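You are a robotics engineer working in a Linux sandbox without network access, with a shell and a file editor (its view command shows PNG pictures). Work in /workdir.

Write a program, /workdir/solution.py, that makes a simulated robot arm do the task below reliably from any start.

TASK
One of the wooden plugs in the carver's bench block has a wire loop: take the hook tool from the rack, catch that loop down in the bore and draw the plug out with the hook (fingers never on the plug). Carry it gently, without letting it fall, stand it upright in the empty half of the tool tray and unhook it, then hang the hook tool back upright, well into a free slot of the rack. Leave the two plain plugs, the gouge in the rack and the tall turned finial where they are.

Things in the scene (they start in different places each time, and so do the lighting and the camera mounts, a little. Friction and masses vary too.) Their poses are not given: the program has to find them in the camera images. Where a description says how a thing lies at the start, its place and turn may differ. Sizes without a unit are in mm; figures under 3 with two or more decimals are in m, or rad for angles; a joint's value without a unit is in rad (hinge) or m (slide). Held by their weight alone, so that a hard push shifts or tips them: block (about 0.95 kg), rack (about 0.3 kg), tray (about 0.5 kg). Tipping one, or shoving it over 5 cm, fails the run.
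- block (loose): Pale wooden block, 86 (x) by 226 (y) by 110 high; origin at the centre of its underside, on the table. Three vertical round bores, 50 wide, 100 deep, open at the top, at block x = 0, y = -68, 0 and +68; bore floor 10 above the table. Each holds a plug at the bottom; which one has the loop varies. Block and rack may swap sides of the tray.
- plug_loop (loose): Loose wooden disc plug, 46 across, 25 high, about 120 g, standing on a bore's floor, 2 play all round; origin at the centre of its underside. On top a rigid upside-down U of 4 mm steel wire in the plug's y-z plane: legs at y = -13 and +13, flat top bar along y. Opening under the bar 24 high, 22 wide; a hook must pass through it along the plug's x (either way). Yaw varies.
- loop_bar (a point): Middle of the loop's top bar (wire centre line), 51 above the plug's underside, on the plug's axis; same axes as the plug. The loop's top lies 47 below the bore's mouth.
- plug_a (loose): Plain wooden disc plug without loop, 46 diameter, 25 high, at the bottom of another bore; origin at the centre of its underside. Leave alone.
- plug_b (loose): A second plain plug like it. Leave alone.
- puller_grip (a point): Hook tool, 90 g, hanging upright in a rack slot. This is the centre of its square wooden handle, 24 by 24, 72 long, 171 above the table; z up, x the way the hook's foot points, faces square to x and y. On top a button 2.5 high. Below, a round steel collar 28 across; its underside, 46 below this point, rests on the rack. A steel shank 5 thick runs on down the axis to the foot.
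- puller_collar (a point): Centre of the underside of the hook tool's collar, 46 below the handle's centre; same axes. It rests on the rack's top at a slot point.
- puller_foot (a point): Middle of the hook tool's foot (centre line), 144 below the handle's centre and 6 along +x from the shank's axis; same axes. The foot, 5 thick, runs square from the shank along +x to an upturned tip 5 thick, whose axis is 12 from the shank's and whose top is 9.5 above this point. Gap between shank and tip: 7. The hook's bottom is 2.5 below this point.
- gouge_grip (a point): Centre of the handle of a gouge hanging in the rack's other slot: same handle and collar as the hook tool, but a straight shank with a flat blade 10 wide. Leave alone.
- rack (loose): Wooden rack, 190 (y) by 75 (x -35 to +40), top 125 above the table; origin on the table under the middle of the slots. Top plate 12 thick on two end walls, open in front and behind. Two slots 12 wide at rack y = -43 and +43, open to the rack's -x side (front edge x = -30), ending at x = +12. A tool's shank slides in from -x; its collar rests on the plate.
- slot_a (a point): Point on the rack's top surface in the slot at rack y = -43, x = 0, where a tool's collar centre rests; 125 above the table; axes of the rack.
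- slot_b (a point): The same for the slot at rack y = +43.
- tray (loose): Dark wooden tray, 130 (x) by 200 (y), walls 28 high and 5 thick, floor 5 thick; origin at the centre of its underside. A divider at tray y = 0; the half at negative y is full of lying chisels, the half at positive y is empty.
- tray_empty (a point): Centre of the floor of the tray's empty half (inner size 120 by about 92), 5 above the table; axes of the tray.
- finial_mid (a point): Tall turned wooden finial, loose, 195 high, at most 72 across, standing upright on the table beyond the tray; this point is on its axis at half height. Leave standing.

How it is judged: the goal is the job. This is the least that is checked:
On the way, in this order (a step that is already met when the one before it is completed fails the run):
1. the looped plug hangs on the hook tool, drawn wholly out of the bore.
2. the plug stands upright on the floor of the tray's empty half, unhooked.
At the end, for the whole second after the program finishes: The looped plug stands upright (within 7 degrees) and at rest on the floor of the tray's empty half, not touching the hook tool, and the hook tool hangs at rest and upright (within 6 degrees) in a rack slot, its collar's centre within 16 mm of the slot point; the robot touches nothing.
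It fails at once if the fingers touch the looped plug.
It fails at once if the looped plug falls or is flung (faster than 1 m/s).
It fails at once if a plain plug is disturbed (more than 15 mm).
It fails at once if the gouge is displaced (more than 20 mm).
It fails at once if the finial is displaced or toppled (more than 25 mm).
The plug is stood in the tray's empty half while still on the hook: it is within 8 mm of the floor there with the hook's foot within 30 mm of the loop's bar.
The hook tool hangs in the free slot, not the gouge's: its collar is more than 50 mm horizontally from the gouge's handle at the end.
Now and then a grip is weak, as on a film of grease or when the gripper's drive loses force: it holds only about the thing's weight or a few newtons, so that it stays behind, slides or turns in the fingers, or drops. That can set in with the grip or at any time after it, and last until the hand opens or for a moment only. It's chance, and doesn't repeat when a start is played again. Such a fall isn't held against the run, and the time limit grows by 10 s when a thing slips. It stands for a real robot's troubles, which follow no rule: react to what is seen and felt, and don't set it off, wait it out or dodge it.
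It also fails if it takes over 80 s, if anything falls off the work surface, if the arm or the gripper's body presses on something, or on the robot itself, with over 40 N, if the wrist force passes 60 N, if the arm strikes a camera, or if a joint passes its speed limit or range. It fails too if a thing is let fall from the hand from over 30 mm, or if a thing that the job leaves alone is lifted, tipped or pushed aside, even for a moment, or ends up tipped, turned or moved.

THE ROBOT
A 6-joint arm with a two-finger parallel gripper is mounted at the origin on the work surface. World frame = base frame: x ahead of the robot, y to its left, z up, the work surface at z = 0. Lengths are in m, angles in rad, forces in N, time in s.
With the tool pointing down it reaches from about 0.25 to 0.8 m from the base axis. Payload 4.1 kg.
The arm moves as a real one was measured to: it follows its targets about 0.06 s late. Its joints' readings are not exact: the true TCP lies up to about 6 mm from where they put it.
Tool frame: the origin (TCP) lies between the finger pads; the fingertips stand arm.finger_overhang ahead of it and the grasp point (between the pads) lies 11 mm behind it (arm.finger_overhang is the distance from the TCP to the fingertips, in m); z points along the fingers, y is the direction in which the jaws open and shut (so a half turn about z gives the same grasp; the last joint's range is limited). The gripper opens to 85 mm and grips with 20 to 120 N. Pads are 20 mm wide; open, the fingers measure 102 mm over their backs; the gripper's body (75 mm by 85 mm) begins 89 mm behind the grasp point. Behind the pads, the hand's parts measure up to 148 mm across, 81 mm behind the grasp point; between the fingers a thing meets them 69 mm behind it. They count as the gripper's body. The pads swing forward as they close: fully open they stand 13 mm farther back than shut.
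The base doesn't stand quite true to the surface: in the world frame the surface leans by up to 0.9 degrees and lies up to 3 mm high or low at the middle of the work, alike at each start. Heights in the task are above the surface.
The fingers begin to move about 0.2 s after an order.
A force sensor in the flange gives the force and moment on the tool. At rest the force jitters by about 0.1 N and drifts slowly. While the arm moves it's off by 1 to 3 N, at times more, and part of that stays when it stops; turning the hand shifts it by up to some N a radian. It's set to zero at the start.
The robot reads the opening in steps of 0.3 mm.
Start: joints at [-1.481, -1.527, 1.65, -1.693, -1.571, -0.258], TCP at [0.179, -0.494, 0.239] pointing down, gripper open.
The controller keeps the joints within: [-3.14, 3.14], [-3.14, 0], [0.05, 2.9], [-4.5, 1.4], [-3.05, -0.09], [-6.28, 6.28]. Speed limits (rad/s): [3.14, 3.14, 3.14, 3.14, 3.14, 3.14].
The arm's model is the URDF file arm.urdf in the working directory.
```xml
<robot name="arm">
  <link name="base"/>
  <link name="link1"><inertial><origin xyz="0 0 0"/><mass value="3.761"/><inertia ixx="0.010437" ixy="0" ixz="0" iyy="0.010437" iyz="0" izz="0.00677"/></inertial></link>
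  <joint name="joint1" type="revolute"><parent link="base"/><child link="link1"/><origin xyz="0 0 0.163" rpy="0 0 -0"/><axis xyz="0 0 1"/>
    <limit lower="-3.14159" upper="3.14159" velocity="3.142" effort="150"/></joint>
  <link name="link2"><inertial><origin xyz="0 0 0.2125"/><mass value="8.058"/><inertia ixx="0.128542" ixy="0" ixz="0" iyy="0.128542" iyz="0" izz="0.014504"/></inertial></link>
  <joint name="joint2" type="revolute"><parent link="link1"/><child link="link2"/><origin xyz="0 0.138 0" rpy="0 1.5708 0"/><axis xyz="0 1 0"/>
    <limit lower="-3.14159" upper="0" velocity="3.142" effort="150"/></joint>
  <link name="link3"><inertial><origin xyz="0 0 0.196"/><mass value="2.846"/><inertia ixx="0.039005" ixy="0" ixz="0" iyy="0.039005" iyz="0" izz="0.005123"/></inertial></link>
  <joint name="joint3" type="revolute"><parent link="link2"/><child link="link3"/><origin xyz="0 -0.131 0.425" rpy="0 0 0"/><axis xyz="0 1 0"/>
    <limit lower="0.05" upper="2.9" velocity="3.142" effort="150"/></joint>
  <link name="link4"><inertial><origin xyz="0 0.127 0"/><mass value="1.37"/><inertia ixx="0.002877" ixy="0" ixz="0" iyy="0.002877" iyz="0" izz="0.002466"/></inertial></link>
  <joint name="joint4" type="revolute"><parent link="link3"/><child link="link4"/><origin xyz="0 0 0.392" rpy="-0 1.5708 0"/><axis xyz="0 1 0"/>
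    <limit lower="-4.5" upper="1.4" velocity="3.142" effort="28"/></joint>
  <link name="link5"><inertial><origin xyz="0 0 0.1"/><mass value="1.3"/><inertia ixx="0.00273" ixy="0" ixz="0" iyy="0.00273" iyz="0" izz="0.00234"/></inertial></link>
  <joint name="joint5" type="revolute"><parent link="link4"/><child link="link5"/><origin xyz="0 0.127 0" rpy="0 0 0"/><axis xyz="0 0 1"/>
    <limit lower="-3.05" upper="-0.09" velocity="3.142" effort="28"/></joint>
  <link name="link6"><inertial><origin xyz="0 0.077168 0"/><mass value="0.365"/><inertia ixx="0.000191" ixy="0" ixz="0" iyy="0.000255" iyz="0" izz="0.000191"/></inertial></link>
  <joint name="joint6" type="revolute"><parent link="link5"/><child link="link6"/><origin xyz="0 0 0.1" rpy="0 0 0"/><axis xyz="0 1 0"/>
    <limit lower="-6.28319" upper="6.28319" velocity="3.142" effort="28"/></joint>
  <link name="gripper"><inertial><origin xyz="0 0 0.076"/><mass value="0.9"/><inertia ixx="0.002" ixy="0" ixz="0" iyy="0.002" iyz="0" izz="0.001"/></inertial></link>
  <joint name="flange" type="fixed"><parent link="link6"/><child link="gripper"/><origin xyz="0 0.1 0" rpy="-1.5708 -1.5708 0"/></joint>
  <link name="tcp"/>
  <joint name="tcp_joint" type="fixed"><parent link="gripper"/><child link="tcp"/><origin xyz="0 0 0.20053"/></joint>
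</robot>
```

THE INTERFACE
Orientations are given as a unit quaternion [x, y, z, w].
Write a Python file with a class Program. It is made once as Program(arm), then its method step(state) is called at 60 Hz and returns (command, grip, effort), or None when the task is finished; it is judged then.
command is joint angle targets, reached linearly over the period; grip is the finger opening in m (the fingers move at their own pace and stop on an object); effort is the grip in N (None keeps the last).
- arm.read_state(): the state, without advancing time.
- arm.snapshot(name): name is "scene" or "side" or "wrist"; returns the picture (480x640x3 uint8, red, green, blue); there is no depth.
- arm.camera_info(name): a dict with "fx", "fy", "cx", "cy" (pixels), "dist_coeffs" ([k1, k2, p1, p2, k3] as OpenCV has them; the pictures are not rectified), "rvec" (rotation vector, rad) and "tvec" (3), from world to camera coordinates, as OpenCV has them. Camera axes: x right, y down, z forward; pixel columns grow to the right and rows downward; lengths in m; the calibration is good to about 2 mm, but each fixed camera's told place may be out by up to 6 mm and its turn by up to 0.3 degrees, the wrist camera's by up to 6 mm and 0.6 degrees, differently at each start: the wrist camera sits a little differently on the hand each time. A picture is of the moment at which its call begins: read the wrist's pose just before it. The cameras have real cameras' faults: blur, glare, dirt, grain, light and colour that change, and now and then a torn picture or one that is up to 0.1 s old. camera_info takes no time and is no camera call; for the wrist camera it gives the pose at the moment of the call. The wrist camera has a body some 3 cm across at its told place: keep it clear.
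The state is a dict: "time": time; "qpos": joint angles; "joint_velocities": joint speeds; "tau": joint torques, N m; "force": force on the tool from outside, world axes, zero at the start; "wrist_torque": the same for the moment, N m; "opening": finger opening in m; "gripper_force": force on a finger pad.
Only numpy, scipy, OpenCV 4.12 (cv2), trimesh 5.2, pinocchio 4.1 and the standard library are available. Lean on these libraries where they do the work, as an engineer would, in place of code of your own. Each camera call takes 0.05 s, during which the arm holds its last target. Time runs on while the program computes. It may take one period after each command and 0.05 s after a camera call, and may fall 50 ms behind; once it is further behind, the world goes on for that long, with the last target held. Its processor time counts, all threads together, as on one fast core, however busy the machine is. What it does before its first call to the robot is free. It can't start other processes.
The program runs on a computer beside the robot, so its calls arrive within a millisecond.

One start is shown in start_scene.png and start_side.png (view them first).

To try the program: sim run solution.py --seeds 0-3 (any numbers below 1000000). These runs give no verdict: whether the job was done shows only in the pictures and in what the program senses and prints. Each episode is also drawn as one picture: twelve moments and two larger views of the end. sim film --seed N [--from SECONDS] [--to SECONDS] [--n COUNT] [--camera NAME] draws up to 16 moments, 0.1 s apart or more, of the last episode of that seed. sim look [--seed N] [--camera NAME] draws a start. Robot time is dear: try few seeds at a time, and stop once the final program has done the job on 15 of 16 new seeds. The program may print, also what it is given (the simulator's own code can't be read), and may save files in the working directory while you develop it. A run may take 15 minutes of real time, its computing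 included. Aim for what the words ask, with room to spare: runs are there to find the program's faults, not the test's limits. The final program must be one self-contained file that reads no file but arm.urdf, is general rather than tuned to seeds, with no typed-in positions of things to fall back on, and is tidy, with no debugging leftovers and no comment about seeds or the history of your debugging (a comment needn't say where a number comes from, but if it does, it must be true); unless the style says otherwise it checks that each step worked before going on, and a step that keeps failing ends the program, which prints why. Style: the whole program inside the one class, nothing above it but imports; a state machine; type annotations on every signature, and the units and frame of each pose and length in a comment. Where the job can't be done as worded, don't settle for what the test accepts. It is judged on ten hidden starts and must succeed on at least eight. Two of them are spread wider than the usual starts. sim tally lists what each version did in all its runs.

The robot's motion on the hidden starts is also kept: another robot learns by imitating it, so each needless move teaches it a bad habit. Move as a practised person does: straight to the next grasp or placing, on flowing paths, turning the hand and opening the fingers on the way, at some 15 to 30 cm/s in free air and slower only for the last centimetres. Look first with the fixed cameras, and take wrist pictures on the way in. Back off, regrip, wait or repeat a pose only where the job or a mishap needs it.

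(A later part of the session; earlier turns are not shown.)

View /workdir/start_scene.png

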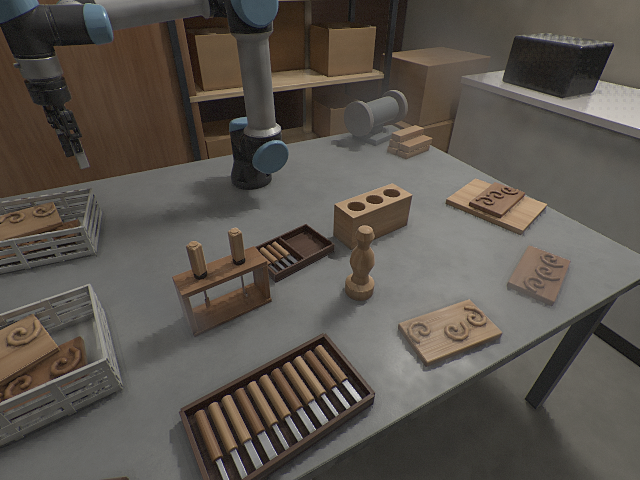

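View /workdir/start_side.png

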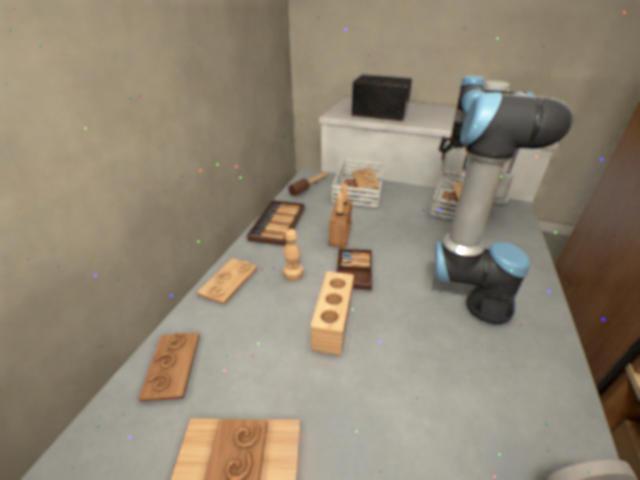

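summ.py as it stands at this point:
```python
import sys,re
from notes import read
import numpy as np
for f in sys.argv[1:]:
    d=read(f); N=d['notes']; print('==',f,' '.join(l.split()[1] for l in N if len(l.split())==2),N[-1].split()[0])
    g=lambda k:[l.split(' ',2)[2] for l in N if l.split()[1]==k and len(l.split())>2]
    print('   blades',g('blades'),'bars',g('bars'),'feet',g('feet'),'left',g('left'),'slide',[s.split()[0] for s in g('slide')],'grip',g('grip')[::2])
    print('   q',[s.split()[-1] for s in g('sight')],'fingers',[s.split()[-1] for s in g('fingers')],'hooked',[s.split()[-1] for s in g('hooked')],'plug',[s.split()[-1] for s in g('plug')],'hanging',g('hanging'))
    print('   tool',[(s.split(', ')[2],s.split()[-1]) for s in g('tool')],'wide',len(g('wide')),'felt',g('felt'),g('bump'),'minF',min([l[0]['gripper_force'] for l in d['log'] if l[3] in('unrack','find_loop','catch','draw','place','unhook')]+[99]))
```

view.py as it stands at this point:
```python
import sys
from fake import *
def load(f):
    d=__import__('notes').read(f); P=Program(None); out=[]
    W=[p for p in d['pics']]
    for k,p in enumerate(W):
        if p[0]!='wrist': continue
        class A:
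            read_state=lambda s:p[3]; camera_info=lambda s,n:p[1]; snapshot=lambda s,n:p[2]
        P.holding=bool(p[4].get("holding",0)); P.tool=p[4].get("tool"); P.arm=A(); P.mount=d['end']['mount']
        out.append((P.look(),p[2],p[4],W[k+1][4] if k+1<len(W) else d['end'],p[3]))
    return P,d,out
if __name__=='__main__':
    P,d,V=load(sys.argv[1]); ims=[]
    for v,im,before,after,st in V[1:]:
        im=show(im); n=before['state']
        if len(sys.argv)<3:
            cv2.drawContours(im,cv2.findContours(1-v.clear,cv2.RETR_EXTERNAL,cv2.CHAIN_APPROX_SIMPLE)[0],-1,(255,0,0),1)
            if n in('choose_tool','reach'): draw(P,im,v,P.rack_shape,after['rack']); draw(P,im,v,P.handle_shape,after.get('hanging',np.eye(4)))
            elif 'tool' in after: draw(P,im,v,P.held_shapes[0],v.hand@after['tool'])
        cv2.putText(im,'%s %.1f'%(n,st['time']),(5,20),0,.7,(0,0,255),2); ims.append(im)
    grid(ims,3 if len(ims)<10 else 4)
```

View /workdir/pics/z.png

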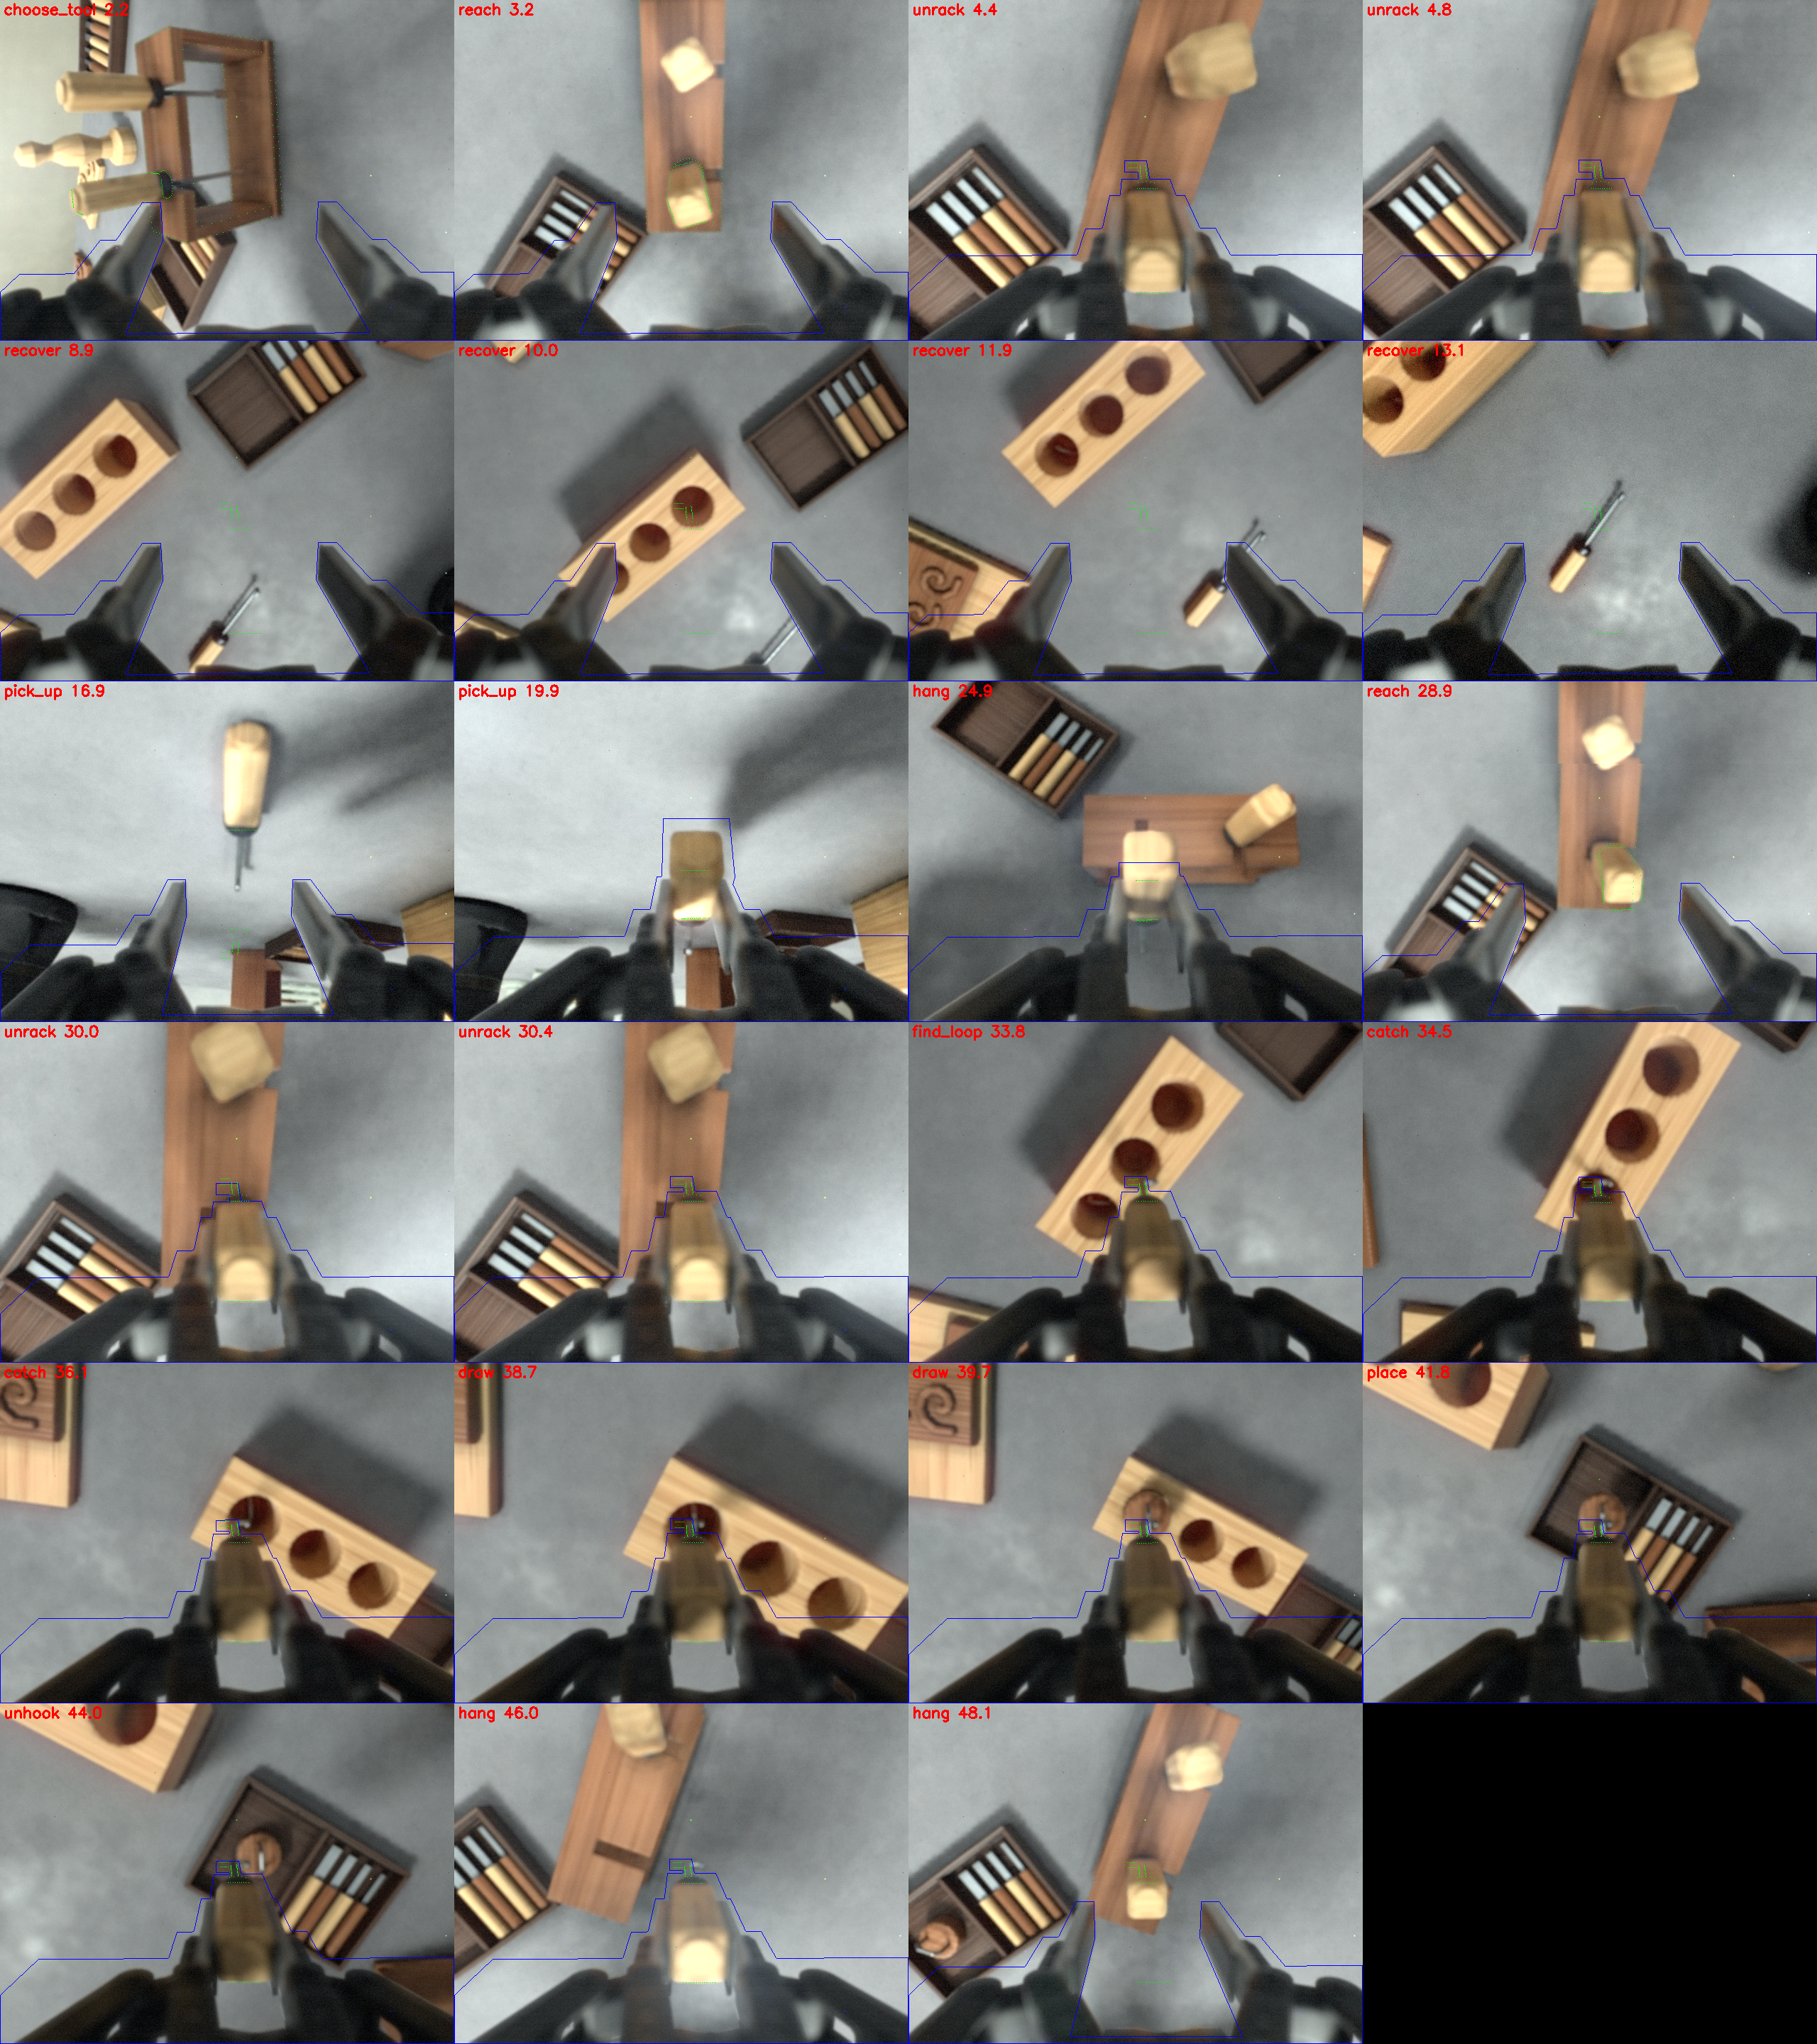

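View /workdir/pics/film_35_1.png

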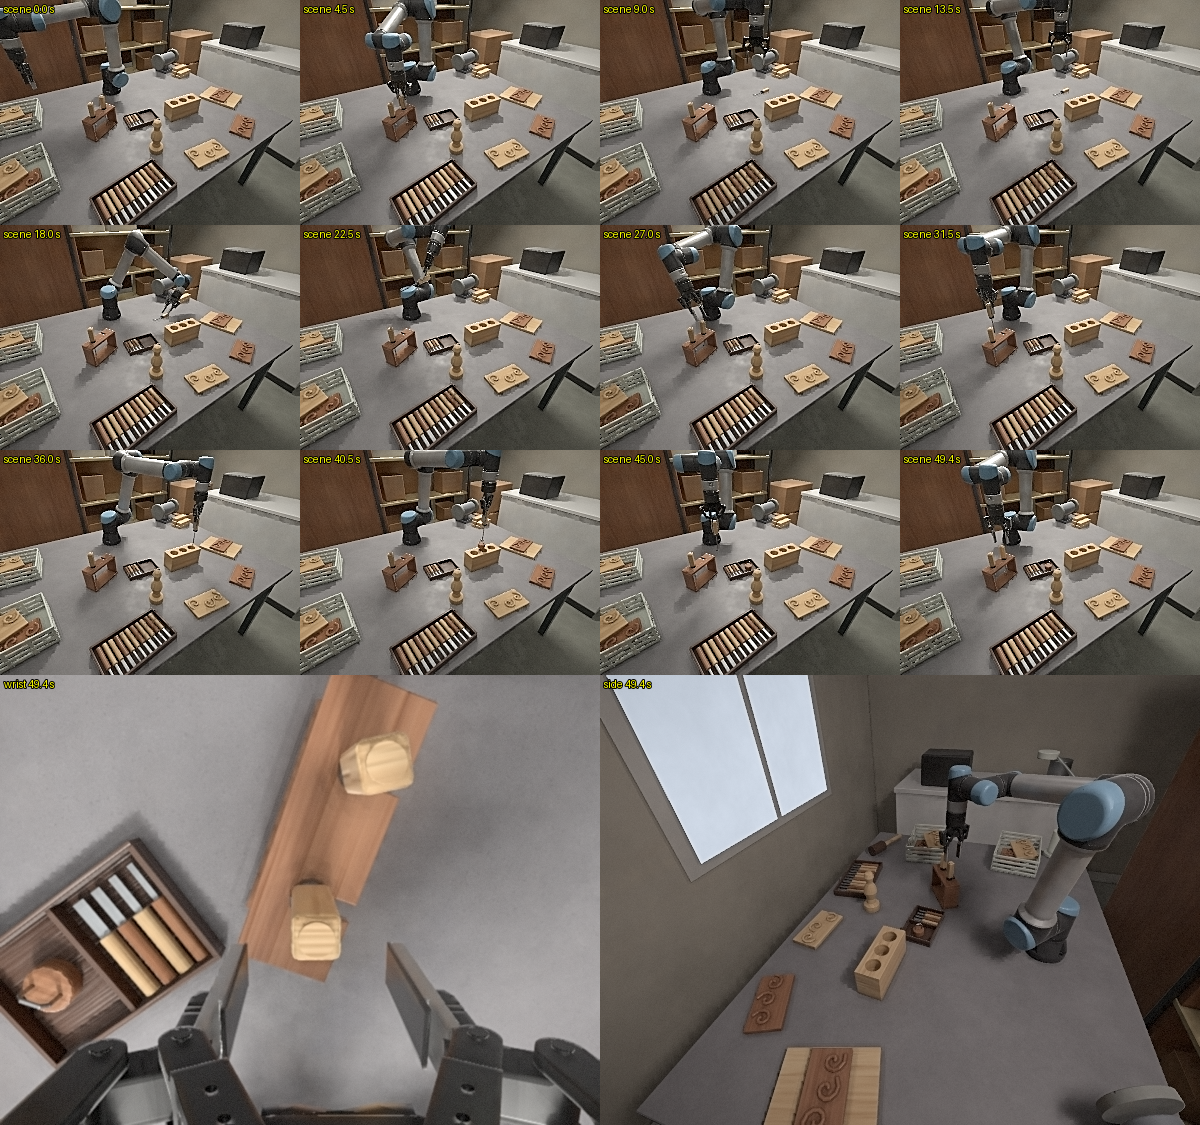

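```bash
cd /workdir && python3 summ.py r_0 r_1 r_2 r_3 p_7 p_8 | cut -c1-330; cat > fe.py <<'E'
from view import *
for f in ('r_0','r_1','r_2','r_3','p_7','p_8','db_1'):
    P,d,V=load(f); out=[]
    for v,im,b,a,st in V:
        if b['state'] in('find_loop','catch'):
            P.tool=a['tool']; out.append(P.foot_evidence(v).round(2))
    print(f,out)
E
python3 fe.py
```

```text
== r_0 survey choose_tool reach grasp unrack find_loop catch draw place unhook hang END 24.26
   blades ['[1.92, 3.31]'] bars ['[0.41, 0.02, 0.03]'] feet ['[2.41, 0.0, 0.06, 0.45]'] left ['-0.14 0.82'] slide ['0.36'] grip ['23.67 28.25']
   q ['0.61', '0.67', '0.65', '0.69', '0.70'] fingers ['0.60', '0.73'] hooked ['0.60', '0.30'] plug ['0.65'] hanging ['[-0.1, -43.1, 170.9, 0.0, 0.0, -31.1] 0.47', '[0.5, -43.6, 171.0, 0.0, 0.0, -21.4] 0.50']
   tool [('-17.5', '0.70'), ('-17.5', '0.65'), ('-17.7', '0.61'), ('-17.6', '0.54'), ('-17.7', '0.52'), ('-17.7', '0.60'), ('-17.6', '0.69')] wide 0 felt [] [] minF 27.91674792766571
== r_1 survey choose_tool reach grasp unrack find_loop catch draw place unhook hang END 21.64
   blades ['[3.46, -1.17]'] bars ['[0.04, 0.01, 0.33]'] feet ['[1.98, 0.0, 0.14, 0.01]'] left ['-0.04 0.77'] slide ['0.15'] grip ['23.40 29.01']
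   q ['0.71', '0.73', '0.76', '0.72', '0.69'] fingers ['0.78', '0.62'] hooked ['0.74', '0.41'] plug ['0.69'] hanging ['[-1.0, 42.6, 171.0, 0.0, 0.0, 16.6] 0.55', '[0.5, 42.4, 170.8, 0.0, -0.0, 19.7] 0.57']
   tool [('-18.3', '0.65'), ('-18.3', '0.54'), ('-18.3', '0.55'), ('-18.3', '0.57'), ('-18.4', '0.66'), ('-18.2', '0.69'), ('-18.5', '0.52')] wide 0 felt [] [] minF 28.629895448684692
== r_2 survey choose_tool reach grasp unrack find_loop catch draw place unhook hang END 24.23
   blades ['[3.87, -0.1]'] bars ['[0.0, 0.01, 0.19]'] feet ['[1.2, 0.0, 0.06, 0.21]'] left ['-0.14 0.54'] slide ['-0.89'] grip ['23.40 28.73']
   q ['0.60', '0.68', '0.65', '0.66', '0.61'] fingers ['0.63', '0.67'] hooked ['0.59', '0.30'] plug ['0.74'] hanging ['[0.5, 43.4, 171.0, 0.0, 0.0, -9.3] 0.37', '[0.5, 42.9, 170.9, 0.0, -0.0, -20.9] 0.37']
   tool [('-18.9', '0.64'), ('-18.9', '0.50'), ('-19.0', '0.50'), ('-18.7', '0.49'), ('-18.9', '0.44'), ('-18.7', '0.43'), ('-19.0', '0.62')] wide 2 felt [] [] minF 28.299966752529144
== r_3 survey choose_tool reach grasp unrack find_loop catch draw place unhook hang END 23.73
   blades ['[-0.3, 4.11]'] bars ['[0.03, 0.05, 0.0]', '[0.08, 0.02, 0.34]'] feet ['[2.33, 0.5, 0.04, 0.02]'] left ['-0.14 0.75'] slide ['0.05'] grip ['23.40 29.54']
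   q ['0.70', '0.63', '0.73', '0.71', '0.71', '0.73'] fingers ['0.69', '0.71'] hooked ['0.37', '0.28'] plug ['0.71'] hanging ['[1.4, -43.2, 170.9, 0.0, 0.0, -34.6] 0.48', '[1.0, -43.6, 170.9, 0.0, 0.0, -20.5] 0.39']
   tool [('-19.0', '0.62'), ('-18.7', '0.48'), ('-19.0', '0.48'), ('-19.2', '0.58'), ('-19.3', '0.58'), ('-19.3', '0.69'), ('-19.1', '0.57'), ('-19.4', '0.42')] wide 2 felt [] [] minF 29.128202497959137
== p_7 survey choose_tool reach grasp unrack find_loop catch draw catch draw catch draw place unhook hang END 33.59
   blades ['[-0.45, 0.61]'] bars ['[0.06, 0.42, -0.05]'] feet ['(0.41 0.55 0.32 0.09)'] left [] slide [] grip ['23.67 28.74']
   q ['0.54', '0.63', '0.73', '0.74', '0.74', '0.75', '0.73'] fingers ['0.62', '0.66'] hooked ['0.40', '0.38', '0.52', '0.69', '0.30'] plug ['0.67'] hanging ['[2.3, -43.5, 171.0, 0.0, 0.0, -15.0] 0.40', '[0.9, -43.0, 171.0, 0.0, -0.0, 19.3] 0.42']
   tool [('-15.6', '0.65'), ('-15.4', '0.73'), ('-15.6', '0.56'), ('-15.7', '0.50'), ('-15.4', '0.72'), ('-15.6', '0.58'), ('-15.6', '0.57'), ('-15.6', '0.56'), ('-15.6', '0.62'), ('-15.1', '0.63'), ('-15.2', '0.62'), ('-15.3', '0.62'), ('-15.4', '0.52')] wide 0 felt ['[-1.19, -2.11, 16.43]', '[-1.64, -0.79, 7.88]', '[-0.15, -0.
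== p_8 survey choose_tool choose_tool reach grasp unrack find_loop catch draw place unhook hang END 23.85
   blades ['[0.81, 0.96]', '[1.12, 2.67]'] bars ['[0.02, 0.04, 0.44]'] feet ['(0.59 0.54 0.01 0.05)'] left [] slide [] grip ['24.21 28.33']
   q ['0.62', '0.63', '0.69', '0.73', '0.76', '0.72'] fingers ['0.62', '0.60', '0.59'] hooked ['0.41', '0.64', '0.29'] plug ['0.67'] hanging ['[0.1, -44.3, 171.0, 0.0, -0.0, 21.3] 0.43', '[-0.2, -43.7, 170.8, 0.0, 0.0, 6.5] 0.46']
   tool [('-17.8', '0.66'), ('-17.8', '0.53'), ('-18.0', '0.58'), ('-18.0', '0.59'), ('-17.8', '0.57'), ('-17.6', '0.59'), ('-17.5', '0.58')] wide 0 felt ['[-1.51, 1.26, 15.1]', '[-1.97, 0.18, 18.25]'] ['-25.75', '-23.62'] minF 28.157252564560622
r_0 [array([0.65, 0.  , 0.02, 0.01]), array([1.46, 0.  , 0.04, 0.45])]
r_1 [array([0.36, 0.  , 0.05, 0.01]), array([1.32, 0.  , 0.09, 0.  ])]
r_2 [array([0.39, 0.  , 0.01, 0.08]), array([0.51, 0.  , 0.05, 0.13])]
r_3 [array([0.18, 0.  , 0.  , 0.02]), array([0.43, 0.  , 0.  , 0.  ]), array([1.42, 0.  , 0.04, 0.  ])]
p_7 [array([0.  , 0.  , 0.06, 0.04]), array([0.59, 0.  , 0.18, 0.  ]), array([0.57, 0.  , 0.26, 0.  ]), array([0.33, 0.  , 0.13, 0.91])]
p_8 [array([0.54, 0.  , 0.01, 0.01]), array([1.16, 0.  , 0.09, 0.  ])]
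db_1 [array([0.  , 0.  , 0.11, 0.25]), array([0.94, 0.  , 1.56, 0.31]), array([0.07, 0.  , 1.69, 0.08])]
```

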